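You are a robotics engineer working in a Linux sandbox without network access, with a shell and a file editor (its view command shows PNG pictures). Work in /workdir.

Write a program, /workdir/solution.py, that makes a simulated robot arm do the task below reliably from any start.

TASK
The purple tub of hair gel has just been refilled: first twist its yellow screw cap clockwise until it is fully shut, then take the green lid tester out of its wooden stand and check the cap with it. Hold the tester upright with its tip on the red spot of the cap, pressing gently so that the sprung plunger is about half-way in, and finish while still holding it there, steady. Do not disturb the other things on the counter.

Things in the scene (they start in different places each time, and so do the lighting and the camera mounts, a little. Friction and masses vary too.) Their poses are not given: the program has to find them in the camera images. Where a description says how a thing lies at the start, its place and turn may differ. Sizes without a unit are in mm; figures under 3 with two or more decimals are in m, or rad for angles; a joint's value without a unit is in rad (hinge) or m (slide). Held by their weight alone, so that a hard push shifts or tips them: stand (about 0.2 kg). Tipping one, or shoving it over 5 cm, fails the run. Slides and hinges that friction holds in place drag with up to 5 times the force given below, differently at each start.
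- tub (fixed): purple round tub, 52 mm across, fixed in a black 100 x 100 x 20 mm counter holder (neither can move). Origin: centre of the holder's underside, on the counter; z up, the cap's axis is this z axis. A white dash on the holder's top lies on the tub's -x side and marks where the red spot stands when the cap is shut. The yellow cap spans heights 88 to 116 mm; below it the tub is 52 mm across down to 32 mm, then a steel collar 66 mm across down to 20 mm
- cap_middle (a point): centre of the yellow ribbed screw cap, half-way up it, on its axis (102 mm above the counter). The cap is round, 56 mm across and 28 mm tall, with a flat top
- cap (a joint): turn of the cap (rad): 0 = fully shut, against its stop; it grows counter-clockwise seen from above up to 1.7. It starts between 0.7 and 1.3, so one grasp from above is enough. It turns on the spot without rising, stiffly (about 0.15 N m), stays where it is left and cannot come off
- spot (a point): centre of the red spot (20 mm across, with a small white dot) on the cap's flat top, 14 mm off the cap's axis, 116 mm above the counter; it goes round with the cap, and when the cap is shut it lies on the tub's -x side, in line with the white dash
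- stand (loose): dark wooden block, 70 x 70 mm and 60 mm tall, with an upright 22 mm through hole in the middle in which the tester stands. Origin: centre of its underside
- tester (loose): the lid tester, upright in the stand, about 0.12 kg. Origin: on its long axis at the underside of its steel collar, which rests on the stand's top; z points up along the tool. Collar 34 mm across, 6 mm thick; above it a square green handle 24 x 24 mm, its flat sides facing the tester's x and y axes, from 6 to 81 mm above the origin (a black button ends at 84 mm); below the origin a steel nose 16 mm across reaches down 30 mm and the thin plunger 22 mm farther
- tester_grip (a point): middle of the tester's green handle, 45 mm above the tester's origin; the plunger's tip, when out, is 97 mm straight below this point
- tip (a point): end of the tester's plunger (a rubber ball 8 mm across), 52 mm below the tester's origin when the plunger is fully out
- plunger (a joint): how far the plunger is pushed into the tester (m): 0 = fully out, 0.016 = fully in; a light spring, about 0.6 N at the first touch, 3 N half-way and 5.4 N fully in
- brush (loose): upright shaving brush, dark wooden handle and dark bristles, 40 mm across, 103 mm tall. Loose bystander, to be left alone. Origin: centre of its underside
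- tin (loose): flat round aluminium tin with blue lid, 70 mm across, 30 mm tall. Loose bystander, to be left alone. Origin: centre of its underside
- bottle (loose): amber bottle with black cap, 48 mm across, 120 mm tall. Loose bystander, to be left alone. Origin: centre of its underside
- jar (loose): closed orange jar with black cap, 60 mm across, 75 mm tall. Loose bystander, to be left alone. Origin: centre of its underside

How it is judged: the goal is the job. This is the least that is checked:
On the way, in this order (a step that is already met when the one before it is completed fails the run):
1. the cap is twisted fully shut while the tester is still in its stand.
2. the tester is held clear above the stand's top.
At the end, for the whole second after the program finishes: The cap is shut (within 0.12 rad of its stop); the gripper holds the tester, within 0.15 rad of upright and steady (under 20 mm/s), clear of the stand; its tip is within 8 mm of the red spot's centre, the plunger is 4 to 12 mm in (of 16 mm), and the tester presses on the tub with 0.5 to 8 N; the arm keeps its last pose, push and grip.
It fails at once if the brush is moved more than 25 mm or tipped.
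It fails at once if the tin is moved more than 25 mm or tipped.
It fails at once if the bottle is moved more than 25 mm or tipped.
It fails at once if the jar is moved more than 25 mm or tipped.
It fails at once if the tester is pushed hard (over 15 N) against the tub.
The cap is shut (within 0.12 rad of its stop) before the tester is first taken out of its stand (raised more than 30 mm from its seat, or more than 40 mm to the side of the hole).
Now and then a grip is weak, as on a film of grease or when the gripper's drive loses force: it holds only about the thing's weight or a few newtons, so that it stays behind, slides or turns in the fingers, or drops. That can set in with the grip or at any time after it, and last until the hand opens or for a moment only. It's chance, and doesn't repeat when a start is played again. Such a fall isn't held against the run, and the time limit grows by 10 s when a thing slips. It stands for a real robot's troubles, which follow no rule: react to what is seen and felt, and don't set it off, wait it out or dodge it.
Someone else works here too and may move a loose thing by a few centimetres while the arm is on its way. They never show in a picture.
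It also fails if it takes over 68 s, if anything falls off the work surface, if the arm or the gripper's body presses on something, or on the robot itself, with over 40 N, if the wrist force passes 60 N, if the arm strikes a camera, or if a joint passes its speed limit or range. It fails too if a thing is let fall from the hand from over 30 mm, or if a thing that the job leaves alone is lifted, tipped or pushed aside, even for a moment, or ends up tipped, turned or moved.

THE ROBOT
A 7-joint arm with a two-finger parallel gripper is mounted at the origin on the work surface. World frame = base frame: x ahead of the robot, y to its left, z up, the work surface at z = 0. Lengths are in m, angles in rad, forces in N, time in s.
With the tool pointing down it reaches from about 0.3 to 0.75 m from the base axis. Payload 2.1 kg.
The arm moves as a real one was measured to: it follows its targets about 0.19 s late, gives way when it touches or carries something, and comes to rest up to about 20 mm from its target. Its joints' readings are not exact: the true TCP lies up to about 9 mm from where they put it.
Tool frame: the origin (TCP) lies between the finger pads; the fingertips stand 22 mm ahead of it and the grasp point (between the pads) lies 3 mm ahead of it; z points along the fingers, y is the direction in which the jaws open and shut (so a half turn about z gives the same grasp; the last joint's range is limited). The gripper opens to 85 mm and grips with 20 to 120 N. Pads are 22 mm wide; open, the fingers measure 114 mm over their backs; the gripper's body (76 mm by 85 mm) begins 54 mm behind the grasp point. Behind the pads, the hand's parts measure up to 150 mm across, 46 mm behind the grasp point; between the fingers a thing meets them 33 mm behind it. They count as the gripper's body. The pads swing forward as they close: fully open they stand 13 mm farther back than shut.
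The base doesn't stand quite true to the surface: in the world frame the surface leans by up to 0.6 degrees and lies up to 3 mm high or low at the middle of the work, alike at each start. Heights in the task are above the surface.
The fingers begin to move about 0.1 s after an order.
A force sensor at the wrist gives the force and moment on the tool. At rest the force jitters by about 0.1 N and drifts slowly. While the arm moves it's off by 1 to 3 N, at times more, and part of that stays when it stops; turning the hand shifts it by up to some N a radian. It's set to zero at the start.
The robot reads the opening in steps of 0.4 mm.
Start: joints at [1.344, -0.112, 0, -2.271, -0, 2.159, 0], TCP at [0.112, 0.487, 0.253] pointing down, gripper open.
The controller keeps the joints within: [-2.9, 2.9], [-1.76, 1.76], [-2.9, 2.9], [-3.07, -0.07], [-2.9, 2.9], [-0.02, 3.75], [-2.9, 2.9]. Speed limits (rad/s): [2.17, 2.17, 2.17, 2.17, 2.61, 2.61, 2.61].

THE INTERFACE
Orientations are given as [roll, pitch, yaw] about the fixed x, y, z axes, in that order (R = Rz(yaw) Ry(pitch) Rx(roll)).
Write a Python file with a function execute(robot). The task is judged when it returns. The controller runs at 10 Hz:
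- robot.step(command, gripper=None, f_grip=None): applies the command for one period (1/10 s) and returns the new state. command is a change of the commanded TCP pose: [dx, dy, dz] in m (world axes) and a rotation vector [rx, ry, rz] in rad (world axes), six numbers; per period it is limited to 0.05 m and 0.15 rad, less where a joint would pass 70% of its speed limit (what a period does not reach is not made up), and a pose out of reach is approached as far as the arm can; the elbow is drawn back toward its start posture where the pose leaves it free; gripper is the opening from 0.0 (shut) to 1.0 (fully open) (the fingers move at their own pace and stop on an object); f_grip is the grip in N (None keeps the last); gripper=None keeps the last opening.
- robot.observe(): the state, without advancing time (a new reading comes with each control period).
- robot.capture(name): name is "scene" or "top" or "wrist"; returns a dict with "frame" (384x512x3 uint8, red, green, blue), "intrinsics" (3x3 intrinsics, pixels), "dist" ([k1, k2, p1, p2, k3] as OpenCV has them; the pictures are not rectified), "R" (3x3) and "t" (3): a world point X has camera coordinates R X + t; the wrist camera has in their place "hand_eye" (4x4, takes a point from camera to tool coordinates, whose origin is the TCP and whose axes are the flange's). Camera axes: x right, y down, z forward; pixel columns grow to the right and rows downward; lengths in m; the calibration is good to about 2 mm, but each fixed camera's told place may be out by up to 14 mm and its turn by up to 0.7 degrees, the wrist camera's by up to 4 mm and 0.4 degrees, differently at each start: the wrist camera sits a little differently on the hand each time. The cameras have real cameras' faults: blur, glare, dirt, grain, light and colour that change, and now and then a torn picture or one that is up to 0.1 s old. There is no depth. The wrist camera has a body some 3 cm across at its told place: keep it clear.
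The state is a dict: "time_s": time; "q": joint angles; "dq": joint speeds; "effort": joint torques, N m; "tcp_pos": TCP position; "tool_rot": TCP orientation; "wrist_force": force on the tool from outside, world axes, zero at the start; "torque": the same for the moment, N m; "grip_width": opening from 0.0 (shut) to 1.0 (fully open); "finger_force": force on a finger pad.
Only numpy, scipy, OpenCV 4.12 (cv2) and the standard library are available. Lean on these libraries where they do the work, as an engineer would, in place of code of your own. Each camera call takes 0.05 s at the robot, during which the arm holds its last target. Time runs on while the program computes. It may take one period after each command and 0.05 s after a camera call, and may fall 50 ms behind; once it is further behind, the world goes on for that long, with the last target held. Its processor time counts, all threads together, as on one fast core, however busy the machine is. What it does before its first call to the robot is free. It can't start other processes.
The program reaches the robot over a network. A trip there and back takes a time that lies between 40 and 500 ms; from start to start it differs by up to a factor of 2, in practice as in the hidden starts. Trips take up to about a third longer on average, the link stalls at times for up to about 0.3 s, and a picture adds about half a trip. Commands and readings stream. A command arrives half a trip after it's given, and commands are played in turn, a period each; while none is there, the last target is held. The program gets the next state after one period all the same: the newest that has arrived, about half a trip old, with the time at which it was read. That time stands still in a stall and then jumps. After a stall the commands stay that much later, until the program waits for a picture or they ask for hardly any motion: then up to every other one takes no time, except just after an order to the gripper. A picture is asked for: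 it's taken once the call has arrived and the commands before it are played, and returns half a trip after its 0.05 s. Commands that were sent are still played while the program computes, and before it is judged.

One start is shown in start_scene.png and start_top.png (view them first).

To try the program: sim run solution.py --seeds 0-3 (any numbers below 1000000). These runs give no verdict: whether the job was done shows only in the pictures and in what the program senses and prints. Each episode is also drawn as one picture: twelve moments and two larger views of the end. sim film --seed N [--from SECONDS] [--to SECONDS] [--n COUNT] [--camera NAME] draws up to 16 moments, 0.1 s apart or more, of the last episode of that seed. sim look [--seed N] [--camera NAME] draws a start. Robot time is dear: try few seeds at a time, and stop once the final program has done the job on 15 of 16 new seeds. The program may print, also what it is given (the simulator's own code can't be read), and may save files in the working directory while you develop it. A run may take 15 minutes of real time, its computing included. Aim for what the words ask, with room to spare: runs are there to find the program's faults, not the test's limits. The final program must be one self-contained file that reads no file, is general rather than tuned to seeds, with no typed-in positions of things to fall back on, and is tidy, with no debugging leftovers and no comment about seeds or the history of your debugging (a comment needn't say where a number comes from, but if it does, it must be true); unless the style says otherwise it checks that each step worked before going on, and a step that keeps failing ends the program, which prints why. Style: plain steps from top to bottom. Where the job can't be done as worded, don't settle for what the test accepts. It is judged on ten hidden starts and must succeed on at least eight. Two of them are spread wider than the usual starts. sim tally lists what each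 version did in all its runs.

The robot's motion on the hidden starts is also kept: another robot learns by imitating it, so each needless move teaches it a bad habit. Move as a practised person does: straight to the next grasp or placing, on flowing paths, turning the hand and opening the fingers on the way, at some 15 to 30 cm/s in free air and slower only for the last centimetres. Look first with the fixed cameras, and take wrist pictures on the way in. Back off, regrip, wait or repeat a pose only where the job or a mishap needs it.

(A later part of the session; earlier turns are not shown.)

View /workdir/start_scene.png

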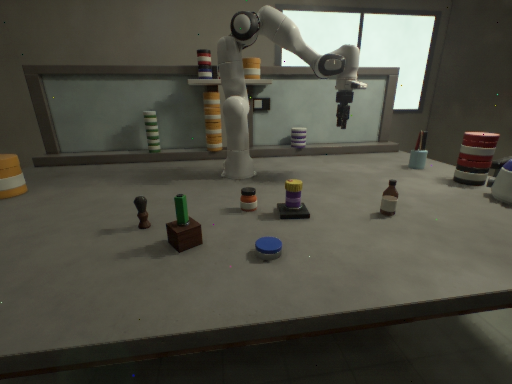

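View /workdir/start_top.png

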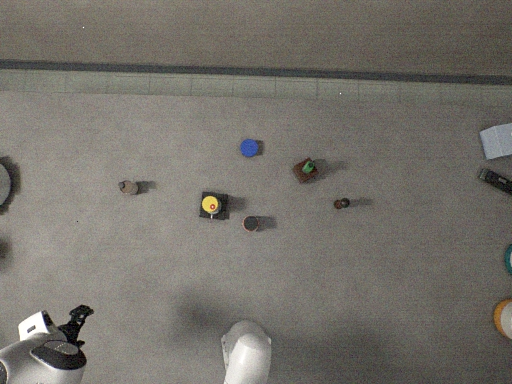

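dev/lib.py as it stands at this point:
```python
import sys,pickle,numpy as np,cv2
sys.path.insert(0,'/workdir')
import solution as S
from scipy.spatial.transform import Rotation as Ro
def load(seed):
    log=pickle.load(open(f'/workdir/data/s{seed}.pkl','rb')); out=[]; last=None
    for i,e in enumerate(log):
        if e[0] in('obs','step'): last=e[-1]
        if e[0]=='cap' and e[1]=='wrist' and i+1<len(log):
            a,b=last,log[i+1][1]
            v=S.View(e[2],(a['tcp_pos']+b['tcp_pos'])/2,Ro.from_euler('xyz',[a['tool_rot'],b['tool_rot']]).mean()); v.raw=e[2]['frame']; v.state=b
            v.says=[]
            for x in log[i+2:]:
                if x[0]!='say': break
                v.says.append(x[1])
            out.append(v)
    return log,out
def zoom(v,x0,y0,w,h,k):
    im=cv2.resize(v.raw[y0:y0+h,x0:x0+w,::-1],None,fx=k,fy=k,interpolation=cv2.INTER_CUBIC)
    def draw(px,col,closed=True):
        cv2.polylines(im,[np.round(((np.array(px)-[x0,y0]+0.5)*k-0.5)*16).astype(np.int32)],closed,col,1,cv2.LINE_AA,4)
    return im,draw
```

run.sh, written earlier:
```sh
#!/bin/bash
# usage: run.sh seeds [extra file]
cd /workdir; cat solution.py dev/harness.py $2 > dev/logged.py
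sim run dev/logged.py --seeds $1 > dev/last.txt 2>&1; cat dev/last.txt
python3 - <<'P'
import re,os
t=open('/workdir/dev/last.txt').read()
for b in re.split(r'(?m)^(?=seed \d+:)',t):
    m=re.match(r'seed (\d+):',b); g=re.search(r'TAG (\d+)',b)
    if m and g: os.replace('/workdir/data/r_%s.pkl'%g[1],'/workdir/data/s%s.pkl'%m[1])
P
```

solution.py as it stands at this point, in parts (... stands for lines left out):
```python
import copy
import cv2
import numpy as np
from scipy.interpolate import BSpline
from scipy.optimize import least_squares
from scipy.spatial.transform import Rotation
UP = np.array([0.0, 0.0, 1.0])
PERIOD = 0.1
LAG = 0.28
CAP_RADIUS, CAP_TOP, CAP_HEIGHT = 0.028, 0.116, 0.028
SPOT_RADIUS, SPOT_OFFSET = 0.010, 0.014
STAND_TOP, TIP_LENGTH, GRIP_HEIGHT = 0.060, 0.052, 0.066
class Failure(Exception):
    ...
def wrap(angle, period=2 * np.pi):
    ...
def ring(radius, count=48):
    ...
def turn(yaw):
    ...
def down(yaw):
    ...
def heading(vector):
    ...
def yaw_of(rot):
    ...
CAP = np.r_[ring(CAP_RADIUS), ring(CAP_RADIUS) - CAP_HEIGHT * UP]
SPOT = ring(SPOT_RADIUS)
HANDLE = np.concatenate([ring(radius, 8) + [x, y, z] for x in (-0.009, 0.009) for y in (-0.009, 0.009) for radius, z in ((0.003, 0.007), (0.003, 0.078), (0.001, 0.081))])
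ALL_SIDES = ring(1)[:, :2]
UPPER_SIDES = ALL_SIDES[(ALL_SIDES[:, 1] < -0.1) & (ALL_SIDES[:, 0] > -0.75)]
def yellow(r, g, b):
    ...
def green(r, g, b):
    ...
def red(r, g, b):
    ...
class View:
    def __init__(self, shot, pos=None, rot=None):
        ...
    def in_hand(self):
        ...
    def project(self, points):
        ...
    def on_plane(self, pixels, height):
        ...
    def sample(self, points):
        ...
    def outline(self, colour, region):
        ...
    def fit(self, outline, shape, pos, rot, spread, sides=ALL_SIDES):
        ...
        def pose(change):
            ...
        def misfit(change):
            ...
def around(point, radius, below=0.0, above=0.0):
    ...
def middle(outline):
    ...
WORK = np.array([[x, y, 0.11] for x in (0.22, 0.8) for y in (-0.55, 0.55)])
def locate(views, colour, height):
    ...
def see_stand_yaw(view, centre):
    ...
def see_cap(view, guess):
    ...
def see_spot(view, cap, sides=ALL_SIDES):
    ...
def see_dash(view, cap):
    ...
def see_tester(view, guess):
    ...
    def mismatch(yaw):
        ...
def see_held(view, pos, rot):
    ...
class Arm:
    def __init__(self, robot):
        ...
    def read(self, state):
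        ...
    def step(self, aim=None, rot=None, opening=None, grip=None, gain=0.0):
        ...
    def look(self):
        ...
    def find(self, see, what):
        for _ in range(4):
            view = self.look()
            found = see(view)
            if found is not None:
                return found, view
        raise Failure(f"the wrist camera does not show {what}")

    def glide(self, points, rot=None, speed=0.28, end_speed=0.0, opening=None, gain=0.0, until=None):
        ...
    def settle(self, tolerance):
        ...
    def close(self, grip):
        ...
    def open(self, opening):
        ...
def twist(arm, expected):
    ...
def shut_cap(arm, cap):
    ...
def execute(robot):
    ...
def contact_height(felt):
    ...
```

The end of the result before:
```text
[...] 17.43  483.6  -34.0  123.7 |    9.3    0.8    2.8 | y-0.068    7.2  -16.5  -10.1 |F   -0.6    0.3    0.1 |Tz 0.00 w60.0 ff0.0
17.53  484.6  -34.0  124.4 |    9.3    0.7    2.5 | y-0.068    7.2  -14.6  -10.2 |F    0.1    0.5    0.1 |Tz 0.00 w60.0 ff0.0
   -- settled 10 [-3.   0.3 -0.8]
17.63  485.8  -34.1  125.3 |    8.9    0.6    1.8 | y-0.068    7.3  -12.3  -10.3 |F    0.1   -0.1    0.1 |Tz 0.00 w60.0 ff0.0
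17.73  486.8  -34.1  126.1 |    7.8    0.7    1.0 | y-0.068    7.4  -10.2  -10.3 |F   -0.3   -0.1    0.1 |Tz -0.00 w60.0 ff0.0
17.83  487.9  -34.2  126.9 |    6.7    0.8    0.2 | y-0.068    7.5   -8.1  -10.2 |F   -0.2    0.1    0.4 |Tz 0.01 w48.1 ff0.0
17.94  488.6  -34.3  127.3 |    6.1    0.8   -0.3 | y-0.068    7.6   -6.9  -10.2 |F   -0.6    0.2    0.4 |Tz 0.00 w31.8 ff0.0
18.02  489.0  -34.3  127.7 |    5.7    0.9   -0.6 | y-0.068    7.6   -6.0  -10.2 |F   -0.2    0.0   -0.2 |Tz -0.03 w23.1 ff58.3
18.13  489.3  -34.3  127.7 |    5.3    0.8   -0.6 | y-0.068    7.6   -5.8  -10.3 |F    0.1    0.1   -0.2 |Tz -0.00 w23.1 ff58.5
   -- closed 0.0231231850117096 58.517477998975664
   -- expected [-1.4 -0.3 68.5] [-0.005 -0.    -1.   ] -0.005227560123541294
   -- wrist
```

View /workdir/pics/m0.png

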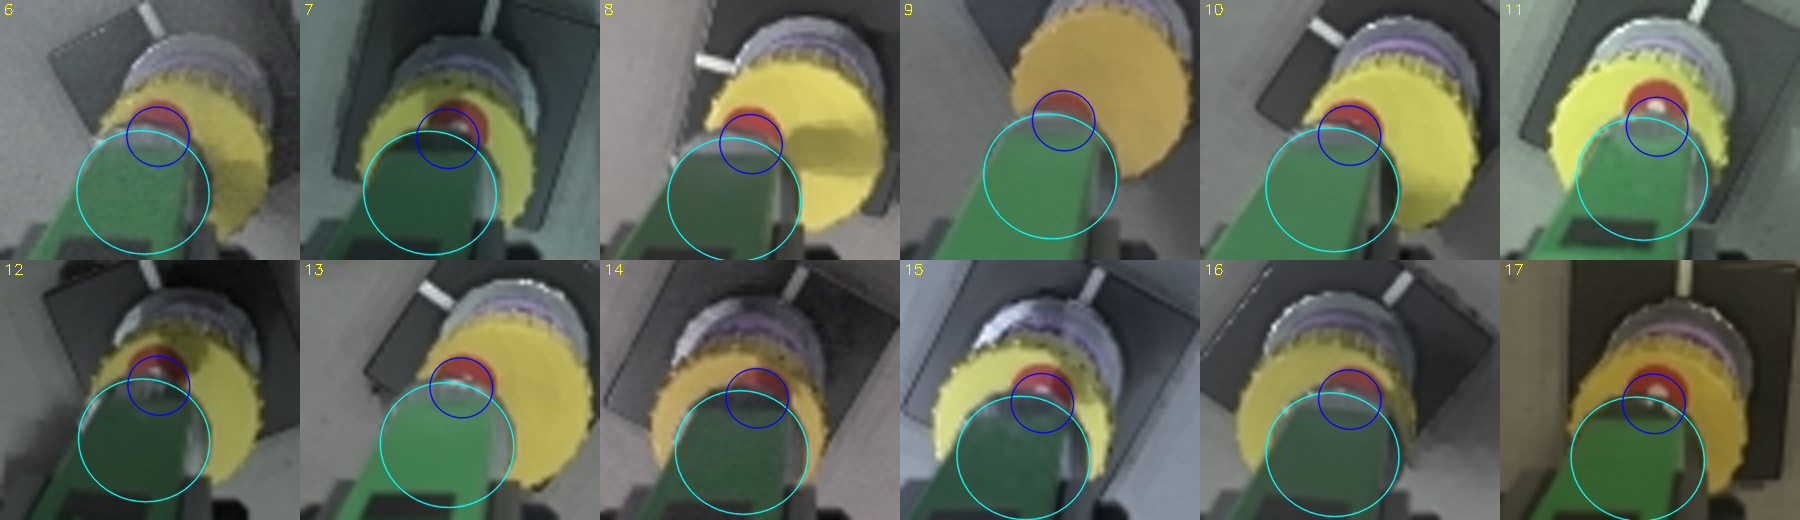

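```bash
cd /workdir/dev; cat > an.py <<'EOF'
from lib import *
import re
S.print=lambda *a:None
for seed in range(2,18):
    log,vs=load(seed)
    c=None; H=[]; out=''
    for e in log:
        if e[0] in('obs','step'):
            s=e[-1]
            if c is None: c=s['tcp_pos'].copy()
            if e[0]=='step': c=c+e[1][:3]; H.append((c.copy(),s['tcp_pos'],s['torque'][2]))
        elif e[0]=='say' and e[1].startswith('settled'):
            n=int(e[1].split()[1]); k=len(H)-1-n+1
            r=H[k][1]*[1,1,0]; R=np.linalg.norm(r); r/=R; t=np.cross([0,0,1],r)
            out+=' r%.2f rad '%R+' '.join('%5.1f'%((H[j][1]-H[j][0])@r*1000) for j in range(k-10,k+1,2))+' tan %5.1f |'%((H[k][1]-H[k][0])@t*1000)
    T=[h[2] for h in H]
    print(seed,'Tpk %.2f run %.2f'%(max(T),np.median([t for t in T if t>0.1])),out)
print()
for seed in range(2,18):
    log,vs=load(seed)
    last=[e[1] for e in log if e[0]=='say' and e[1].startswith('tester')][-1]
    p=np.array(re.findall(r'\[([^\]]*)\]',last)[0].split(),float)/1000; yaw=float(last.split(']')[1].split()[0])
    o=[]
    for v in vs[:2]:
        z=(p-v.eye)@v.axes[2]; px=v.project(p)[0].round()
        r=S.see_tester(v,p)
        o.append((px.tolist(),None if r is None else (round(S.wrap(r[1]-yaw,np.pi/2),2),np.round((r[0]-p)[:2]*1000).tolist())))
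    print(seed,o)
EOF
python3 an.py
```

```text
2 Tpk 3.00 run 0.58  r0.63 rad  -5.1  -2.9  -2.4  -1.7  -2.1  -2.1 tan  -0.1 | r0.58 rad  -1.1  -0.3  -0.4  -1.3  -1.6  -1.4 tan  -1.1 |
3 Tpk 2.18 run 0.47  r0.58 rad -11.4  -7.2  -2.5  -1.1  -2.3  -3.1 tan  -0.4 | r0.57 rad -11.4  -3.2  -1.9  -1.0  -1.4  -1.6 tan   2.1 |
4 Tpk 2.18 run 0.45  r0.69 rad -12.4 -13.4  -7.8  -8.1  -6.6  -5.8 tan   1.9 | r0.64 rad -18.4  -9.9  -8.5  -6.6  -4.0  -2.7 tan  -2.7 |
5 Tpk 2.82 run 0.76  r0.56 rad -12.0  -7.6  -3.9  -2.4  -2.9  -3.4 tan  -0.4 | r0.68 rad  -8.5  -7.3  -6.5  -4.1  -2.1  -1.4 tan   1.4 |
6 Tpk 2.78 run 0.61  r0.56 rad -16.9 -13.6  -7.4  -5.0  -2.8  -2.2 tan  -0.5 | r0.56 rad -10.8  -7.0  -5.1  -2.1  -1.5  -1.7 tan  -2.0 |
7 Tpk 2.66 run 0.70  r0.45 rad -14.1  -8.7  -3.0  -1.3  -2.3  -3.1 tan   0.2 | r0.54 rad -10.8  -4.2  -3.9  -2.2  -1.8  -1.6 tan   2.1 |
8 Tpk 2.12 run 0.35  r0.54 rad -11.3 -10.3  -1.3  -0.3  -1.4  -1.8 tan  -0.5 | r0.60 rad -10.3  -5.0  -4.4  -2.2  -1.8  -1.6 tan  -0.3 |
9 Tpk 2.33 run 0.64  r0.52 rad  -4.1  -1.4  -5.6  -4.5  -3.9  -3.6 tan  -0.2 | r0.56 rad  -2.6  -2.5  -1.5  -1.6  -2.9  -3.1 tan   1.4 |
10 Tpk 2.51 run 0.48  r0.68 rad  -6.0  -3.6  -4.5  -3.6  -2.5  -1.8 tan   1.8 | r0.54 rad -19.3  -7.5  -6.5  -4.2  -2.2  -1.6 tan  -2.7 |
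11 Tpk 3.27 run 0.65  r0.63 rad -18.1 -17.1  -9.7  -8.5  -6.6  -4.9 tan  -0.1 | r0.49 rad -16.6  -5.9  -4.3  -1.5  -1.5  -1.8 tan  -1.1 | r0.48 rad   1.3  -3.3  -3.9  -2.8  -2.2  -1.8 tan  -1.2 |
12 Tpk 2.85 run 0.46  r0.58 rad  -6.9  -3.5  -8.3  -8.7  -6.9  -6.0 tan  -0.8 | r0.52 rad  -3.1  -2.7  -2.2  -2.4  -2.8  -2.8 tan   2.1 |
13 Tpk 3.10 run 0.31  r0.59 rad  -4.6  -2.1  -2.5  -1.7  -2.6  -2.9 tan  -0.5 | r0.67 rad  -6.2  -5.5  -5.4  -3.4  -2.0  -1.7 tan  -2.0 |
14 Tpk 2.03 run 0.60  r0.54 rad -13.7 -10.0  -6.1  -4.3  -3.5  -3.6 tan  -0.3 | r0.56 rad -16.7  -9.4  -8.2  -5.4  -3.0  -1.9 tan   1.0 |
15 Tpk 2.61 run 0.74  r0.57 rad -14.0 -10.4  -4.6  -2.5  -1.4  -2.0 tan  -0.4 | r0.58 rad -16.5  -7.1  -5.1  -2.5  -1.8  -1.9 tan  -1.3 |
16 Tpk 2.73 run 0.46  r0.64 rad -11.0 -13.6 -10.5  -8.8  -6.6  -5.5 tan   1.2 | r0.70 rad -12.0  -7.2  -5.3  -2.5  -0.9  -0.8 tan  -0.8 |
17 Tpk 2.74 run 0.65  r0.63 rad -14.9 -14.6  -9.8  -8.1  -6.2  -5.3 tan   0.2 | r0.48 rad  -9.9  -4.0  -2.5  -1.1  -1.6  -1.9 tan  -0.9 |

2 [([101.0, 43.0], None), ([77.0, 11.0], None)]
3 [([360.0, 305.0], None), ([400.0, 334.0], None)]
4 [([-52.0, -112.0], None), ([-139.0, -222.0], None)]
5 [([299.0, 347.0], None), ([322.0, 359.0], None)]
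6 [([7.0, 57.0], None), ([21.0, 55.0], None)]
7 [([347.0, 307.0], None), ([373.0, 318.0], None)]
8 [([-141.0, 10.0], None), ([-215.0, -23.0], None)]
9 [([369.0, 325.0], None), ([411.0, 359.0], None)]
10 [([-86.0, -384.0], None), ([-168.0, -575.0], None)]
11 [([171.0, 38.0], None), ([171.0, -6.0], None)]
12 [([468.0, 328.0], None), ([529.0, 363.0], None)]
13 [([306.0, 306.0], None), ([335.0, 337.0], None)]
14 [([374.0, 346.0], None), ([420.0, 388.0], None)]
15 [([-121.0, -177.0], None), ([-223.0, -309.0], None)]
16 [([384.0, 376.0], None), ([416.0, 410.0], None)]
17 [([105.0, -124.0], None), ([103.0, -204.0], None)]
```

```bash
cd /workdir; cp solution.py dev/v2.py; cat > solution.py <<'EOF'
"""Twist the tub's cap shut, take the lid tester from its stand and press it on the red spot.

The fixed cameras give rough places. The wrist camera refines them on the way in, by fitting
each thing's known shape to its coloured outline. The cap's stop and the plunger's travel are felt.
"""
import copy

import cv2
import numpy as np
from scipy.interpolate import BSpline
from scipy.optimize import least_squares
from scipy.spatial.transform import Rotation

UP = np.array([0.0, 0.0, 1.0])

# The things (m, N).
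CAP_RADIUS, CAP_HEIGHT, CAP_TOP, HOLDER_TOP = 0.028, 0.028, 0.116, 0.020
SPOT_RADIUS, SPOT_OFFSET = 0.010, 0.014
STAND_TOP, HANDLE_WIDTH, HANDLE_MIDDLE, TIP_LENGTH = 0.060, 0.024, 0.044, 0.052
SPRING_PRELOAD, SPRING_RATE, HALF_WAY = 0.6, 300.0, 0.008

# The arm (s, m).
PERIOD, LAG, FULL_OPENING = 0.1, 0.28, 0.085
SHORTFALL = 0.003  # friction stops a descending hand about this far short of its aim, toward the base

# The way the job is done (m, rad, N, N m).
CAP_YAW, CAP_DEPTH, CAP_GRIP = 0.8, 0.006, 70
STOP_TORQUE = 1.1  # well above the stiffest cap's drag
TESTER_OPENING, TESTER_HEIGHT, TESTER_GRIP, FULL_GRIP = 0.060, 0.066, 60, 120
BUMP = 10.0
TRIES = 4


class Failure(Exception):
    """A step keeps failing, so the job ends."""


class Dropped(Exception):
    """The tester is no longer between the fingers."""


# ---------------------------------------------------------------- geometry

def wrap(angle, period=2 * np.pi):
    return (angle + period / 2) % period - period / 2


def heading(vector):
    return np.arctan2(vector[1], vector[0])


def level(angle):
    """The level unit vector with the given heading."""
    return np.array([np.cos(angle), np.sin(angle), 0.0])


def apart(a, b):
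    """Distance between two points as seen from above."""
    return np.linalg.norm((a - b)[:2])


def ring(radius, count=48):
    return radius * np.array([level(angle) for angle in np.arange(count) * 2 * np.pi / count])


def around(point, radius, below=0.0, above=0.0):
    """Rim points of an upright cylinder."""
    return point + np.r_[ring(radius, 16) - below * UP, ring(radius, 16) + above * UP]


def upright(yaw=0.0):
    return Rotation.from_rotvec(yaw * UP)


def pointing_down(yaw, pitch=0.0):
    """The hand's orientation; pitch swings the fingers forward, toward the heading yaw."""
    return Rotation.from_euler("xyz", [np.pi, -pitch, yaw])


def yaw_of(rot):
    return heading(rot.apply([1, 0, 0]))


CAP_SHAPE = np.r_[ring(CAP_RADIUS), ring(CAP_RADIUS) - CAP_HEIGHT * UP]
SPOT_SHAPE = ring(SPOT_RADIUS)
HANDLE_SHAPE = np.concatenate([  # a box with rounded edges
    ring(radius, 8) + [x, y, z] for x in (-0.009, 0.009) for y in (-0.009, 0.009)
    for radius, z in ((0.001, 0.006), (0.003, 0.009), (0.003, 0.078), (0.001, 0.081))])
HANDLE_STRIPE = np.array(  # up the middle of the side that faces the wrist camera, and over the top
    [[-0.012, 0, z] for z in np.arange(-0.009, 0.081, 0.002)] +
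    [[x, 0, 0.081] for x in np.arange(-0.012, -0.003, 0.001)])
REACH = np.array([[x, y, 0.11] for x in (0.22, 0.8) for y in (-0.55, 0.55)])

# Picture directions in which an outline's extent is measured. The hand and what it holds
# hide things from the bottom of the wrist picture, which leaves their upper sides clear.
ALL_SIDES = ring(1)[:, :2]
UPPER_SIDES = ALL_SIDES[(ALL_SIDES[:, 1] < -0.1) & (ALL_SIDES[:, 0] > -0.75)]


# ---------------------------------------------------------------- seeing

def yellow(r, g, b):
    return np.minimum(r, g) - b - 0.5 * np.abs(r - g)


def green(r, g, b):
    return g - np.maximum(r, b)


def red(r, g, b):
    return r - g - 0.7 * np.abs(g - b)


def strength(colour, pixels):
    """How strongly pixels show a colour, largely whatever their brightness."""
    r, g, b = np.moveaxis(pixels, -1, 0)
    return colour(r, g, b) / (np.maximum(np.maximum(r, g), b) + 50)


def middle(outline):
    return (outline.min(axis=0) + outline.max(axis=0)) / 2


class View:
    """A picture, balanced so that the counter is grey at 100, and the camera that took it."""

    def __init__(self, shot, hand_pos=None, hand_rot=None):
        self.matrix = np.array(shot["intrinsics"], float)
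        self.dist = np.array(shot["dist"], float)
        if "hand_eye" in shot:
            self.hand_eye = np.array(shot["hand_eye"])
            self.axes = hand_rot.as_matrix() @ self.hand_eye[:3, :3]
            self.eye = hand_pos + hand_rot.apply(self.hand_eye[:3, 3])
        else:
            self.axes = np.transpose(shot["R"])
            self.eye = -self.axes @ shot["t"]
        image = cv2.GaussianBlur(shot["frame"].astype(np.float32), (0, 0), 0.7)
        grey = np.median(image[:240:4, ::4].reshape(-1, 3), axis=0)
        self.image = image * (100 / np.maximum(grey, 1))

    def in_hand(self):
        """The same wrist picture, placed in the tool frame."""
        view = copy.copy(self)
        view.axes, view.eye = self.hand_eye[:3, :3], self.hand_eye[:3, 3]
        return view

    def project(self, points):
        local = (np.reshape(points, (-1, 3)) - self.eye) @ self.axes
        return cv2.projectPoints(local, np.zeros(3), np.zeros(3), self.matrix, self.dist)[0][:, 0]

    def at_height(self, pixel, height):
        """The point at the given height that a pixel shows."""
        flat = cv2.undistortPoints(np.reshape(pixel, (1, 1, 2)), self.matrix, self.dist)
        ray = self.axes @ np.append(flat, 1)
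        return self.eye + ray * (height - self.eye[2]) / ray[2]

    def sample(self, points):
        """The picture's colours at a two-dimensional array of points."""
        pixels = self.project(points).astype(np.float32).reshape(*points.shape[:2], 2)
        return cv2.remap(self.image, pixels, None, cv2.INTER_LINEAR)

    def outline(self, colour, region):
        """Convex outline of the strongest patch of a colour in a region's picture, or None."""
        inside = np.zeros(self.image.shape[:2], np.uint8)
        corners = self.project(region).clip(-2000, 2000).astype(np.int32)
        cv2.fillConvexPoly(inside, cv2.convexHull(corners), 1)
        x, y, w, h = cv2.boundingRect(inside)
        if min(w, h) < 4:
            return None
        score = strength(colour, self.image[y:y + h, x:x + w]) * inside[y:y + h, x:x + w]
        smooth = cv2.GaussianBlur(score, (0, 0), 1.0)
        if smooth.max() < 0.08:
            return None
        labels = cv2.connectedComponents(np.uint8(smooth > max(0.05, smooth.max() / 4)))[1]
        patch = labels == 1 + np.bincount(labels.ravel(), smooth.ravel() ** 2)[1:].argmax()
        if patch.sum() < 15:
            return None
        half = np.percentile(score[patch], 65) / 2
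        score *= cv2.dilate(np.uint8(patch), np.ones((5, 5), np.uint8))
        fine = cv2.findNonZero(np.uint8(cv2.resize(score, None, fx=4, fy=4) > half))
        return (cv2.convexHull(fine)[:, 0] + 0.5) / 4 - 0.5 + [x, y]

    def fit(self, outline, shape, pos, rot, doubt, sides=ALL_SIDES):
        """Move a convex shape until its picture has the outline's extent on each side.

        doubt says how far x, y, z and yaw may be out. Returns the pose and the misfit in pixels.
        """
        extent = (outline @ sides.T).max(axis=0)

        def pose(change):
            x, y, z, yaw = change * doubt
            return pos + [x, y, z], upright(yaw) * rot

        def misfit(change):
            place, turn = pose(change)
            return (self.project(place + turn.apply(shape)) @ sides.T).max(axis=0) - extent

        best = least_squares(lambda change: np.r_[np.arcsinh(2 * misfit(change)) / 2, change],
                             np.zeros(4), method="lm", xtol=1e-3, ftol=1e-3, max_nfev=100).x
        return *pose(best), np.abs(misfit(best)).mean()


def locate(views, colour, height):
    """Rough place of a coloured thing of known height, from the views that show it, or None."""
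    outlines = [(view, view.outline(colour, REACH)) for view in views]
    seen = [(view, middle(outline)) for view, outline in outlines if outline is not None]
    if not seen:
        return None

    def misfit(point):
        return np.r_[np.ravel([view.project(point)[0] - pixel for view, pixel in seen]),
                     1000 * (point[2] - height)]

    best = least_squares(misfit, seen[0][0].at_height(seen[0][1], height))
    print("locate", len(seen), np.round(best.x * 1000), np.abs(best.fun).max().round(1))
    return best.x if np.abs(best.fun).max() < 15 else None


def see_cap(view, guess):
    """Centre of the cap's top, or None."""
    outline = view.outline(yellow, around(guess, 0.10, CAP_HEIGHT))
    if outline is None:
        return None
    start = view.at_height(middle(outline), CAP_TOP - 0.01) + 0.01 * UP
    cap, _, misfit = view.fit(outline, CAP_SHAPE, start, upright(), [0.02, 0.02, 0.003, 0])
    print("cap", np.round(cap * 1000, 1), round(misfit, 2))
    return cap if misfit < 2.0 else None


def see_spot(view, cap, sides=ALL_SIDES):
    """Centre of the red spot, or None."""
    outline = view.outline(red, around(cap, CAP_RADIUS + 0.012))
    if outline is None:
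        return None
    start = view.at_height(middle(outline), cap[2])
    spot, _, misfit = view.fit(outline, SPOT_SHAPE, start, upright(), [0.01, 0.01, 0, 0], sides)
    print("spot", np.round(spot * 1000, 1), round(misfit, 2))
    return spot if misfit < 1.5 else None


def see_dash(view, cap):
    """Heading from the tub's axis to the white dash, or None."""
    spokes = ring(1, 180)
    radii = np.linspace(0.039, 0.046, 4)[:, None, None]
    light = view.sample(cap - (CAP_TOP - HOLDER_TOP) * UP + radii * spokes).mean(axis=2)
    beside = np.maximum(np.roll(light, 5, axis=1), np.roll(light, -5, axis=1))
    ridge = np.median(light - beside, axis=0)
    ridge = (np.roll(ridge, -1) + ridge + np.roll(ridge, 1)) / 3
    behind_tub = np.abs(wrap(heading(spokes.T) - heading(view.eye - cap))) > 1.9
    ridge[behind_tub] = 0
    return heading(spokes[ridge.argmax()]) if ridge.max() > 15 else None


def see_tester(view, guess):
    """Origin and yaw of the tester standing in its stand, or None."""
    outline = view.outline(green, around(guess, 0.11, 0, 0.085))
    if outline is None:
        return None
    start = view.at_height(middle(outline), guess[2] + 0.055) - 0.055 * UP
    widths = np.ptp(outline @ ALL_SIDES.T, axis=0)

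    def mismatch(yaw):
        pixels = view.project(start + upright(yaw).apply(HANDLE_SHAPE))
        return np.std(np.ptp(pixels @ ALL_SIDES.T, axis=0) - widths)

    rot = upright(min(np.arange(0, np.pi / 2, 0.1), key=mismatch))
    pos, rot, misfit = view.fit(outline, HANDLE_SHAPE, start, rot, [0.02, 0.02, 0.002, 0.3])
    print("tester", np.round(pos * 1000, 1), round(yaw_of(rot), 3), round(misfit, 2))
    return (pos, yaw_of(rot)) if misfit < 2.0 else None


def see_handle(view, pos, lean, doubt):
    """Tool-frame origin of the tester between the fingers, from the handle's lower end, or None."""
    view, rot = view.in_hand(), pointing_down(0, lean)
    outline = view.outline(green, pos + rot.apply(around(np.zeros(3), 0.035, 0.04, 0.09)))
    if outline is None:
        return None
    pos, _, misfit = view.fit(outline, HANDLE_SHAPE, pos, rot, [doubt, doubt, 0, 0], UPPER_SIDES)
    print("held", np.round(pos * 1000, 1), np.round(rot.apply(UP), 3), round(misfit, 2))
    return pos if misfit < 2.0 else None


class Hold:
    """How the tester sits in the hand: its origin in the tool frame and its lean between the pads.

    It is upright when the hand's pitch equals the lean.
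    """

    def __init__(self, view, pos, lean):
        self.pos, self.lean = pos, lean
        stripe = pos + pointing_down(0, lean).apply(HANDLE_STRIPE)
        self.pattern = strength(green, view.in_hand().sample(stripe[None]))[0]

    def tip(self):
        return self.pos - pointing_down(0, self.lean).apply(TIP_LENGTH * UP)

    def follow(self, view):
        """Find the handle's pattern again; returns how far it slid down and turned, or None."""
        slides, turns = (grid.ravel() for grid in np.meshgrid(np.arange(-16, 40, 2) / 1000,
                                                              np.arange(-8, 9) * 0.03))
        leans = Rotation.from_euler("xy", np.c_[np.full(len(turns), np.pi), -self.lean - turns])
        origins = Rotation.from_euler("y", -turns).apply(self.pos) - slides[:, None] * leans.apply(UP)
        stripes = origins[:, None] + HANDLE_STRIPE @ leans.inv().as_matrix()
        patterns = strength(green, view.in_hand().sample(stripes))
        match = cv2.matchTemplate(patterns, self.pattern[None], cv2.TM_CCOEFF_NORMED)[:, 0]
        best, still = match.argmax(), np.argmin(np.abs(slides) + np.abs(turns))
        print("follow", slides[best], turns[best].round(2), match[best].round(3), match[still].round(3))
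        if match[best] < 0.6:
            return None
        if match[best] < match[still] + 0.08:
            best = still
        pos = see_handle(view, origins[best], self.lean + turns[best], 0.0005)
        if pos is None:
            return None
        self.pos, self.lean = pos, self.lean + turns[best]
        return slides[best], turns[best]


# ---------------------------------------------------------------- moving

class Arm:
    """The robot, steered by an aim (position, yaw, pitch) plus a trim that makes up for friction."""

    def __init__(self, robot):
        self.robot = robot
        self.read(robot.observe())
        self.aim, self.yaw, self.pitch = self.pos, yaw_of(self.rot), 0.0
        self.sent, self.trim, self.speed = self.pos, np.zeros(3), 0.0
        self.opening, self.grip = FULL_OPENING, CAP_GRIP
        self.history = []

    def read(self, state):
        self.time = state["time_s"]
        self.pos = np.array(state["tcp_pos"])
        self.rot = Rotation.from_euler("xyz", state["tool_rot"])
        self.force, self.torque = np.array(state["wrist_force"]), np.array(state["torque"])
        self.width, self.pinch = FULL_OPENING * state["grip_width"], state["finger_force"]

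    def step(self, aim=None, yaw=None, pitch=None, gain=0.0):
        """One control period; with a gain, the trim takes up that share of the position error."""
        aim = self.aim if aim is None else aim
        yaw = self.yaw if yaw is None else yaw
        pitch = self.pitch if pitch is None else pitch
        swing = pointing_down(yaw, pitch) * pointing_down(self.yaw, self.pitch).inv()
        command = np.r_[aim + self.trim - self.sent, swing.as_rotvec()]
        self.speed = np.linalg.norm(aim - self.aim) / PERIOD
        self.sent, self.aim, self.yaw, self.pitch = aim + self.trim, aim, yaw, pitch
        before = self.time
        self.read(self.robot.step(command, self.opening / FULL_OPENING, self.grip))
        self.fresh = self.time > before
        if self.fresh:
            self.history = self.history[-10:] + [np.r_[self.time, aim]]
            times, *columns = np.transpose(self.history)
            due = np.array([np.interp(self.time - LAG, times, column) for column in columns])
            self.trim = np.clip(self.trim + gain * (due - self.pos), -0.025, 0.025)

    def glide(self, points, yaw=None, pitch=None, speed=0.28, end_speed=0.0, until=None):
        """Follow a smooth curve, drawn toward the inner points, to the last one, turning on the way.

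        Returns False if until() cut the move short.
        """
        points = np.array([self.aim, *points])
        degree = min(2, len(points) - 1)
        knots = np.pad(np.linspace(0, 1, len(points) - degree + 1), degree, mode="edge")
        path = BSpline(knots, points, degree)(np.linspace(0, 1, 200))
        pieces = np.linalg.norm(np.diff(path, axis=0), axis=1) + 1e-9
        along = np.cumsum(pieces) - pieces / 2
        accel = 0.5
        pace = np.sqrt(np.minimum(self.speed ** 2 + 2 * accel * along,
                                  end_speed ** 2 + 2 * accel * (pieces.sum() - along)))
        clock = np.r_[0, np.cumsum(pieces / np.minimum(pace, speed))]
        first = np.array([self.yaw, self.pitch])
        swing = [self.yaw if yaw is None else yaw, self.pitch if pitch is None else pitch] - first
        steps = max(1, round(clock[-1] / PERIOD), int(np.ceil(np.linalg.norm(swing) / 0.09)))
        for share in np.arange(1, steps + 1) / steps:
            aim = np.array([np.interp(share * clock[-1], clock, column) for column in path.T])
            self.step(aim, *(first + swing * share ** 2 * (3 - 2 * share)))
            if until is not None and until():
                return False
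        return True

    def sweep_toward(self, goal, via=(), yaw=None, pitch=None, until=None):
        """Travel toward a point, ending a little short of it and above it, still moving."""
        short = 0.025 * level(heading(self.aim - goal))
        self.trim = SHORTFALL * level(heading(goal))
        return self.glide([*via, goal + 3 * short + 0.07 * UP, goal + short + 0.055 * UP],
                          yaw, pitch, end_speed=0.15, until=until)

    def sink_to(self, goal, yaw=None, pitch=None, until=None):
        """Curve down onto a point, slowing for a sharp picture."""
        return self.glide([goal + 0.035 * UP, goal], yaw, pitch, 0.15, 0.04, until)

    def bumped(self):
        return np.linalg.norm(self.force) > BUMP

    def settle(self):
        """Let the hand catch up with its aim, and trim it there if it stays off."""
        for count in range(15):
            if apart(self.pos, self.aim) < 0.0045 and abs(self.pos[2] - self.aim[2]) < 0.006:
                break
            self.step(gain=0.2 if count > 1 else 0.0)
        print("settled", count, np.round((self.pos - self.aim) * 1000, 1))

    def close(self, grip):
        """Shut the fingers until they come to rest."""
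        self.opening, self.grip, start = 0.0, grip, self.width
        for _ in range(12):
            before = self.width
            self.step()
            if self.fresh and self.width < start - 0.003 and abs(self.width - before) < 0.002:
                break
        print("closed", round(self.width, 4), round(self.pinch))

    def release(self, opening):
        """Open the fingers until they are well off what they held."""
        self.opening, start = opening, self.width
        for _ in range(12):
            self.step()
            if self.width > min(start + 0.010, opening - 0.002):
                break

    def look(self):
        """A wrist picture. It is taken about midway between the readings before and after it."""
        while True:
            time, pos, rot = self.time, self.pos, self.rot
            shot = self.robot.capture("wrist")
            self.read(self.robot.observe())
            stalled = self.time - time > 0.3 and np.linalg.norm(self.pos - pos) > 0.006
            if not stalled:
                return View(shot, (pos + self.pos) / 2, Rotation.concatenate([rot, self.rot]).mean())

    def find(self, see, what):
        """Take wrist pictures until see(view) finds something; returns that and the view."""
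        for _ in range(TRIES):
            view = self.look()
            found = see(view)
            if found is not None:
                return found, view
        raise Failure(f"the wrist camera does not show {what}")


# ---------------------------------------------------------------- the steps

def survey(robot):
    """Rough places of the cap's top and the tester's origin, from the fixed cameras."""
    for _ in range(TRIES):
        views = [View(robot.capture(name)) for name in ("top", "scene")]
        cap = locate(views, yellow, CAP_TOP - CAP_HEIGHT / 2)
        handle = locate(views, green, STAND_TOP + HANDLE_MIDDLE)
        if cap is not None and handle is not None:
            return cap + CAP_HEIGHT / 2 * UP, handle - HANDLE_MIDDLE * UP
    raise Failure("the fixed cameras do not show both the cap and the tester")


def twist(arm, angle):
    """Turn clockwise, briskly through the angle (if known), then slowly; True if the stop is felt."""
    brisk, limit = (0.0, 1.9) if angle is None else (angle, angle + 0.5)
    start, turned, rate = arm.yaw, 0.0, 0.0
    while turned < limit and arm.pinch > CAP_GRIP / 4:
        rate = min(rate + 0.35, 1.1, np.sqrt(0.28 ** 2 + 5 * max(brisk - turned, 0)))
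        turned += rate * PERIOD
        arm.step(yaw=start - turned)
        if arm.torque[2] > STOP_TORQUE:
            print("stop at", wrap(start - yaw_of(arm.rot)), "expected", angle)
            arm.step(yaw=yaw_of(arm.rot) - 0.03)
            return angle is None or turned > angle - 0.15
    return False


def shut_cap(arm, cap):
    """Twist the cap shut and let go of it. Returns the centre of its top and the spot's place."""
    arm.sweep_toward(cap + 0.04 * UP, yaw=CAP_YAW)
    seen = see_cap(arm.look(), cap)
    cap = cap if seen is None else seen
    arm.sink_to(cap + 0.04 * UP)
    for attempt in range(TRIES + 1):
        cap, view = arm.find(lambda view: see_cap(view, cap), "the cap")
        spot, dash = see_spot(view, cap), see_dash(view, cap)
        angle = None if spot is None or dash is None else wrap(heading(spot - cap) - dash)
        shut_spot = cap if dash is None else cap + SPOT_OFFSET * level(dash)
        if attempt and angle is not None and angle < 0.03:
            return cap, shut_spot
        if attempt == TRIES:
            break
        if arm.glide([cap + 0.015 * UP, cap - CAP_DEPTH * UP], speed=0.08, until=arm.bumped):
            arm.settle()
            arm.close(CAP_GRIP)
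            shut = abs(arm.width - 2 * CAP_RADIUS) < 0.006 and twist(arm, angle)
            arm.release(FULL_OPENING)
            if shut:
                return cap, shut_spot
        print("The cap's stop was not felt: looking again.")
        arm.glide([cap + 0.05 * UP], yaw=CAP_YAW, speed=0.15)
    raise Failure("the cap does not shut")


def reach_tester(arm, tester):
    """From above the stand, bring the open fingers down around the handle; returns the tester's origin."""
    height = tester[2]
    for _ in range(2 * TRIES):
        (tester, side), _ = arm.find(lambda view: see_tester(view, np.r_[tester[:2], height]),
                                     "the tester in its stand")
        yaw = arm.yaw + wrap(side - arm.yaw, np.pi / 2)
        above = tester + (TESTER_HEIGHT + 0.05) * UP
        if apart(tester, arm.aim) > 0.015 or abs(yaw - arm.yaw) > 0.35:
            arm.glide([above], yaw, speed=0.12)
            continue
        if arm.glide([above - 0.02 * UP, above - 0.05 * UP], yaw, speed=0.08, until=arm.bumped):
            pos = see_handle(arm.look(), TESTER_HEIGHT * UP, 0.0, 0.02)
            if pos is not None and apart(pos, np.zeros(3)) < 0.014:
                arm.settle()
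                return tester
        print("The handle is not between the fingers: looking again.")
        arm.glide([arm.aim * [1, 1, 0] + above[2] * UP], speed=0.15)
    raise Failure("the fingers do not get around the tester's handle")


def take_hold(arm, origin, axis):
    """Grip the handle of a tester with the given origin and axis; returns the Hold, or None."""
    arm.close(TESTER_GRIP)
    if abs(arm.width - HANDLE_WIDTH) > 0.004:
        return None
    x, _, z = arm.rot.inv().apply(axis)
    lean = np.arctan2(x, -z)
    guess = arm.rot.inv().apply(origin - arm.pos)
    pos, view = arm.find(lambda view: see_handle(view, guess, lean, 0.005), "the gripped handle")
    return Hold(view, pos, lean) if arm.pinch > TESTER_GRIP / 2 else None


def draw_tester(arm, tester):
    """Grip the tester and start drawing it out, with a new grip if it slips; returns the Hold."""
    tester = reach_tester(arm, tester)
    seat = arm.aim
    for _ in range(TRIES):
        hold = take_hold(arm, tester, UP)
        if hold is not None:
            arm.glide([seat + 0.028 * UP], speed=0.12, end_speed=0.12)
            slip = hold.follow(arm.look())
            if slip == (0, 0) and arm.pinch > TESTER_GRIP / 2:
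                return hold
            slide = 0.0 if slip is None else max(slip[0], 0.0)
            arm.glide([seat + slide * UP], speed=0.06, until=arm.bumped)
        print("The grip on the tester is weak: gripping anew.")
        arm.release(TESTER_OPENING - 0.015)
        arm.glide([seat], speed=0.08)
        arm.settle()
    raise Failure("the tester does not stay in the fingers")


def take_from_stand(arm, tester):
    """Go from the cap to the tester and take it; returns the Hold."""
    above = tester + (TESTER_HEIGHT + 0.05) * UP

    def narrow_fingers():
        if arm.pos[2] > above[2]:
            arm.opening = TESTER_OPENING

    arm.sweep_toward(above, via=[arm.aim * [1, 1, 0] + (above[2] + 0.06) * UP], until=narrow_fingers)
    seen, side = see_tester(arm.look(), tester) or (tester, arm.yaw)
    tester = np.r_[seen[:2], tester[2]]
    arm.sink_to(np.r_[tester[:2], above[2]], arm.yaw + wrap(side - arm.yaw, np.pi / 2))
    return draw_tester(arm, tester)


def mind_grip(arm):
    """Squeeze harder if the pinch fades; raise Dropped if the fingers have shut on nothing."""
    if arm.width < HANDLE_WIDTH - 0.008:
        raise Dropped
    if arm.pinch < TESTER_GRIP / 2:
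        arm.grip = FULL_GRIP


def sight(arm, hold, cap):
    """One picture of both the held tester and the spot; returns the spot and the view."""
    def see(view):
        mind_grip(arm)
        return None if hold.follow(view) is None else see_spot(view, cap, UPPER_SIDES)

    return arm.find(see, "the held tester and the red spot")


def tip_over(arm, hold, point):
    """The TCP position that puts the upright tester's tip on a point."""
    return point - pointing_down(arm.yaw, hold.lean).apply(hold.tip())


def carry(arm, hold, cap, spot):
    """Carry the tester up, over everything on the counter, and down to just above the spot."""
    def mind():
        mind_grip(arm)

    goal = tip_over(arm, hold, spot + 0.02 * UP)
    over_stand = arm.aim * [1, 1, 0] + goal[2] * UP
    arm.sweep_toward(goal, via=[over_stand - 0.05 * UP, over_stand + 0.05 * UP], until=mind)
    spot, _ = sight(arm, hold, cap)
    arm.sink_to(tip_over(arm, hold, spot + 0.02 * UP), pitch=hold.lean, until=mind)


def spring_fit(felt):
    """From (tip height, force) pairs: the height of first touch and the force's reading in free air."""
    heights, forces = np.transpose(felt)
    touches = np.arange(-0.025, 0.015, 0.0005)
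    depths = touches[:, None] - heights
    rest = forces - np.where(depths > 0, SPRING_PRELOAD + SPRING_RATE * depths, 0)
    zeros = np.median(rest, axis=1)
    cost = np.log1p(((rest - zeros[:, None]) / 0.4) ** 2).sum(axis=1) + (touches / 0.008) ** 2
    return touches[cost.argmin()], zeros[cost.argmin()]


def press(arm, hold, cap):
    """Lower the tip on the spot until the plunger is felt to be half-way in; True if that worked."""
    spot, view = sight(arm, hold, cap)
    # If the cap is felt higher or lower than it was seen, the spot lies along the line of sight.
    sight_line = (view.eye - spot) / (view.eye - spot)[2]
    height = (arm.aim + arm.rot.apply(hold.tip()) - spot)[2]
    felt, touch, zero, pushes = [], 0.0, arm.force[2], []
    for _ in range(60):
        speed = 0.035 if height > touch + 0.006 else 0.02
        if arm.fresh:
            height += np.clip(touch - HALF_WAY - height, -speed * PERIOD, speed * PERIOD)
        point = spot + touch * sight_line + (height - touch) * UP
        arm.step(point - arm.rot.apply(hold.tip()), gain=0.15 if len(felt) > 3 else 0.0)
        mind_grip(arm)
        tip = arm.pos + arm.rot.apply(hold.tip())
        if arm.fresh:
            felt.append((tip[2] - spot[2], arm.force[2]))
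            touch, zero = spring_fit(felt)
        if arm.force[2] - zero > 7 or height < -0.03:
            return False
        if abs(touch - felt[-1][0] - HALF_WAY) < 0.0012 if felt else False:
            break
    for _ in range(5):
        arm.step()
        pushes.append(arm.force[2] - zero)
    plunger = (np.median(pushes[-3:]) - SPRING_PRELOAD) / SPRING_RATE
    spot, _ = sight(arm, hold, cap + touch * UP)
    miss = apart(spot, arm.pos + arm.rot.apply(hold.tip() + HALF_WAY * pointing_down(0, hold.lean).apply(UP)))
    print(f"touch {1000 * touch:.1f} plunger {1000 * plunger:.1f} mm in, tip {1000 * miss:.1f} mm from the spot's centre", abs(arm.pitch - hold.lean))
    return abs(plunger - HALF_WAY) < 0.0025 and miss < 0.005 and abs(arm.pitch - hold.lean) < 0.08


def check_cap(arm, hold, cap):
    """Press the tester on the spot, lifting it for another go if it is not well placed."""
    for _ in range(TRIES):
        if press(arm, hold, cap):
            return
        print("The tester is not well placed: pressing anew.")
        arm.glide([arm.aim + 0.03 * UP], pitch=hold.lean, speed=0.08)
    raise Failure("the tester does not come to rest on the spot")


def execute(robot):
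    try:
        arm = Arm(robot)
        cap, tester = survey(robot)
        cap, spot = shut_cap(arm, cap)
        tester[2] = cap[2] - CAP_TOP + STAND_TOP
        hold = take_from_stand(arm, tester)
        carry(arm, hold, cap, spot)
        check_cap(arm, hold, cap)
        print("Done.")
    except Dropped:
        print("Stopped: dropped")
    except Failure as failure:
        print(f"Stopped: {failure}.")
EOF
dev/run.sh 18-21 | grep -v drawn
```

```text
seed 18: ran (21.01 s, 0.12 s of it while the program computed)
  peaks (forces smoothed over 0.04 s; joint_speed as a share of its limit): {'wrist_N': 17.0, 'joint_speed': 0.42}
  printed:
    0.0 locate 2 [ 657. -260.  102.] 1.1
    0.0 locate 1 [605. 129. 104.] 0.0
    4.1 cap [ 650.3 -258.8  114.4] 0.53
    4.7 cap [ 656.2 -271.1  122.8] 0.76
    4.7 spot [ 641.5 -273.8  122.8] 0.59
    5.9 settled 6 [-2.9  2.8 -2.7]
    6.4 closed 0.0542 86
    8.4 stop at 1.2268447920174292 expected 1.1251655559897875
    10.9 tester [611.5 115.3  65.9] 0.661 0.74
    11.6 tester [610.2 115.2  64.1] 0.681 0.52
    12.5 held [-3.7 -0.4 66. ] [ 0. -0. -1.] 0.29
    12.5 settled 0 [1.5 0.2 4.6]
    13.1 closed 0.0231 59
    13.3 held [-0.7 -0.8 64.5] [-0.011 -0.    -1.   ] 0.13
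    13.9 follow 0.0 0.0 1.0 1.0
    13.9 held [-0.6 -0.8 64.5] [-0.011 -0.    -1.   ] 0.13
    15.9 follow 0.0 0.03 0.964 0.954
    15.9 held [-0.2 -0.5 64.5] [-0.011 -0.    -1.   ] 0.34
    16.0 follow 0.0 0.0 0.965 0.965
    16.0 held [-0.5 -0.3 64.5] [-0.011 -0.    -1.   ] 0.31
    16.2 follow 0.0 0.0 0.98 0.98
    16.2 held [-0.7 -0.2 64.5] [-0.011 -0.    -1.   ] 0.25
    16.2 spot [ 649.8 -266.   122.8] 0.17
    16.9 follow 0.0 0.0 0.97 0.97
    16.9 held [-0.7 -0.5 64.5] [-0.011 -0.    -1.   ] 0.25
    16.9 spot [ 650.4 -266.3  122.8] 0.1
    19.7 follow 0.0 0.03 0.969 0.964
    19.7 held [-0.8 -0.3 64.5] [-0.011 -0.    -1.   ] 0.35
    19.7 spot [ 648.7 -265.6  123.8] 0.24
    19.7 touch 1.0 plunger 7.6 mm in, tip 0.3 mm from the spot's centre 0.0
    19.7 Done.
    TAG 58151
seed 19: ran (20.66 s, 0.07 s of it while the program computed)
  peaks (forces smoothed over 0.04 s; joint_speed as a share of its limit): {'wrist_N': 8.81, 'joint_speed': 0.42}
  printed:
    0.0 locate 2 [ 495. -238.  103.] 3.9
    0.0 locate 2 [509. 330. 105.] 2.0
    3.8 cap [ 492.3 -246.7  113.6] 0.87
    4.4 cap [ 492.6 -252.1  115.2] 0.75
    4.4 spot [ 480.6 -260.4  115.2] 0.23
    5.2 settled 2 [-4.   1.7  3.8]
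    5.7 closed 0.0546 76
    7.5 stop at 1.083990386735815 expected 0.986346406679627
    10.6 tester [520.8 321.2  58.4] 1.395 0.36
    11.2 tester [518.9 321.3  58.6] 1.476 0.25
    12.2 held [-0.7  0.6 66. ] [ 0. -0. -1.] 0.35
    12.2 settled 0 [0.3 2.4 0. ]
    12.7 closed 0.0231 59
    12.8 held [-0.5  1.6 64.6] [-0.016 -0.    -1.   ] 0.15
    13.3 follow 0.0 0.0 0.996 0.996
    13.3 held [-0.4  1.7 64.6] [-0.016 -0.    -1.   ] 0.1
    16.3 follow 0.0 0.0 0.972 0.972
    16.3 held [-0.4  1.3 64.6] [-0.016 -0.    -1.   ] 0.31
    16.3 spot [ 479.5 -250.   115.2] 0.06
    17.0 follow 0.0 0.0 0.971 0.971
    17.0 held [-0.3  1.2 64.6] [-0.016 -0.    -1.   ] 0.2
    17.0 spot [ 478.9 -250.1  115.2] 0.02
    19.3 follow 0.0 0.0 0.975 0.975
    19.3 held [-0.2  1.1 64.6] [-0.016 -0.    -1.   ] 0.47
    19.3 spot [ 478.2 -249.4  119.2] 0.1
    19.3 touch 4.0 plunger 7.9 mm in, tip 1.8 mm from the spot's centre 0.0
    19.3 Done.
    TAG 86012
seed 20: ran (23.92 s, 0.07 s of it while the program computed)
  peaks (forces smoothed over 0.04 s; joint_speed as a share of its limit): {'wrist_N': 11.16, 'joint_speed': 0.4}
  printed:
    0.0 locate 2 [ 453. -240.  102.] 2.2
    0.0 locate 2 [566.  98. 104.] 0.9
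    3.6 cap [ 457.8 -224.3  117.8] 1.06
    4.3 cap [ 460.8 -236.8  119.7] 0.78
    4.3 spot [ 447.3 -244.2  119.7] 0.55
    5.6 settled 6 [-3.3  2.7 -0.7]
    6.1 closed 0.0542 79
    7.8 stop at 0.7647530221316345 expected 0.676253904855054
    10.7 tester [574.9  98.3  62.2] 0.428 0.41
    11.4 tester [574.1  98.4  63.5] 0.338 0.54
    12.2 held [-4.  -1.5 66. ] [ 0. -0. -1.] 0.25
    12.3 settled 1 [1.4 0.6 0.5]
    12.9 closed 0.0231 59
    13.1 held [-1.1  0.1 64.6] [-0.019 -0.    -1.   ] 0.13
    13.5 follow 0.0 0.0 1.0 1.0
    13.5 held [-1.1  0.1 64.6] [-0.019 -0.    -1.   ] 0.11
    15.5 follow 0.0 0.0 0.996 0.996
    15.5 held [-1.1  0.2 64.6] [-0.019 -0.    -1.   ] 0.2
    15.5 spot [ 447.6 -237.6  119.7] 0.12
    16.1 follow 0.0 0.0 0.994 0.994
    16.1 held [-1.4  0.3 64.6] [-0.019 -0.    -1.   ] 0.24
    16.1 spot [ 447.6 -236.8  119.7] 0.12
    18.9 follow -0.004 0.0 0.995 0.836
    18.9 held [-1.4  0.1 60.6] [-0.019 -0.    -1.   ] 0.16
    18.9 spot [ 447.2 -235.6  120.2] 0.13
    18.9 touch 0.5 plunger 5.4 mm in, tip 1.1 mm from the spot's centre 0.0
    18.9 The tester is not well placed: pressing anew.
    19.6 follow 0.0 0.0 0.995 0.995
    19.6 held [-1.4 -0.1 60.6] [-0.019 -0.    -1.   ] 0.13
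    19.6 spot [ 447.8 -235.8  119.7] 0.11
    22.5 follow 0.0 0.0 0.995 0.995
    22.5 held [-1.4 -0.1 60.6] [-0.019 -0.    -1.   ] 0.13
    22.5 spot [ 446.8 -235.6  121.2] 0.24
    22.5 touch 1.5 plunger 8.0 mm in, tip 1.4 mm from the spot's centre 0.0
    22.5 Done.
    TAG 19312
seed 21: ran (19.32 s, 0.23 s of it while the program computed)
  peaks (forces smoothed over 0.04 s; joint_speed as a share of its limit): {'wrist_N': 10.61, 'joint_speed': 0.41}
  printed:
    0.0 locate 2 [522.  86. 103.] 3.3
    0.0 locate 2 [ 483. -200.  105.] 2.6
    3.1 cap [522.1  81.5 115.4] 0.81
    3.8 cap [522.   81.5 116.3] 0.98
    3.8 spot [506.9  82.8 116.3] 0.35
    4.7 settled 3 [ 0.2 -0.3  1.3]
    5.3 closed 0.0542 78
    6.8 stop at 0.8463056304023895 expected 0.827155991573183
    8.9 tester [ 484.5 -201.8   57.9] 0.143 0.45
    9.7 tester [ 483.4 -206.4   60.2] 0.206 0.82
    10.9 held [-0.6 -1.  66. ] [ 0. -0. -1.] 0.49
    10.9 settled 0 [-0.1 -1.5 -0.4]
    11.5 closed 0.0231 59
    11.7 held [-0.   0.4 65.4] [-0.025 -0.    -1.   ] 0.17
    12.2 follow 0.0 0.0 0.999 0.999
    12.2 held [-0.1  0.3 65.4] [-0.025 -0.    -1.   ] 0.15
    14.1 follow 0.0 0.0 0.926 0.926
    14.1 held [ 0.1  0.6 65.4] [-0.025 -0.    -1.   ] 0.33
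    14.1 spot [515.2  85.7 116.3] 0.09
    14.8 follow 0.0 0.0 0.953 0.953
    14.8 held [ 0.5  0.9 65.4] [-0.025 -0.    -1.   ] 0.36
    14.8 spot [515.2  88.3 116.3] 0.05
    17.9 follow 0.0 -0.03 0.946 0.942
    17.9 held [ 0.7  0.8 65.4] [-0.025 -0.    -1.   ] 0.41
    17.9 spot [515.1  90.2 113.8] 0.1
    17.9 touch -2.5 plunger 7.7 mm in, tip 1.3 mm from the spot's centre 0.0
    17.9 Done.
    TAG 75307
4 run
```

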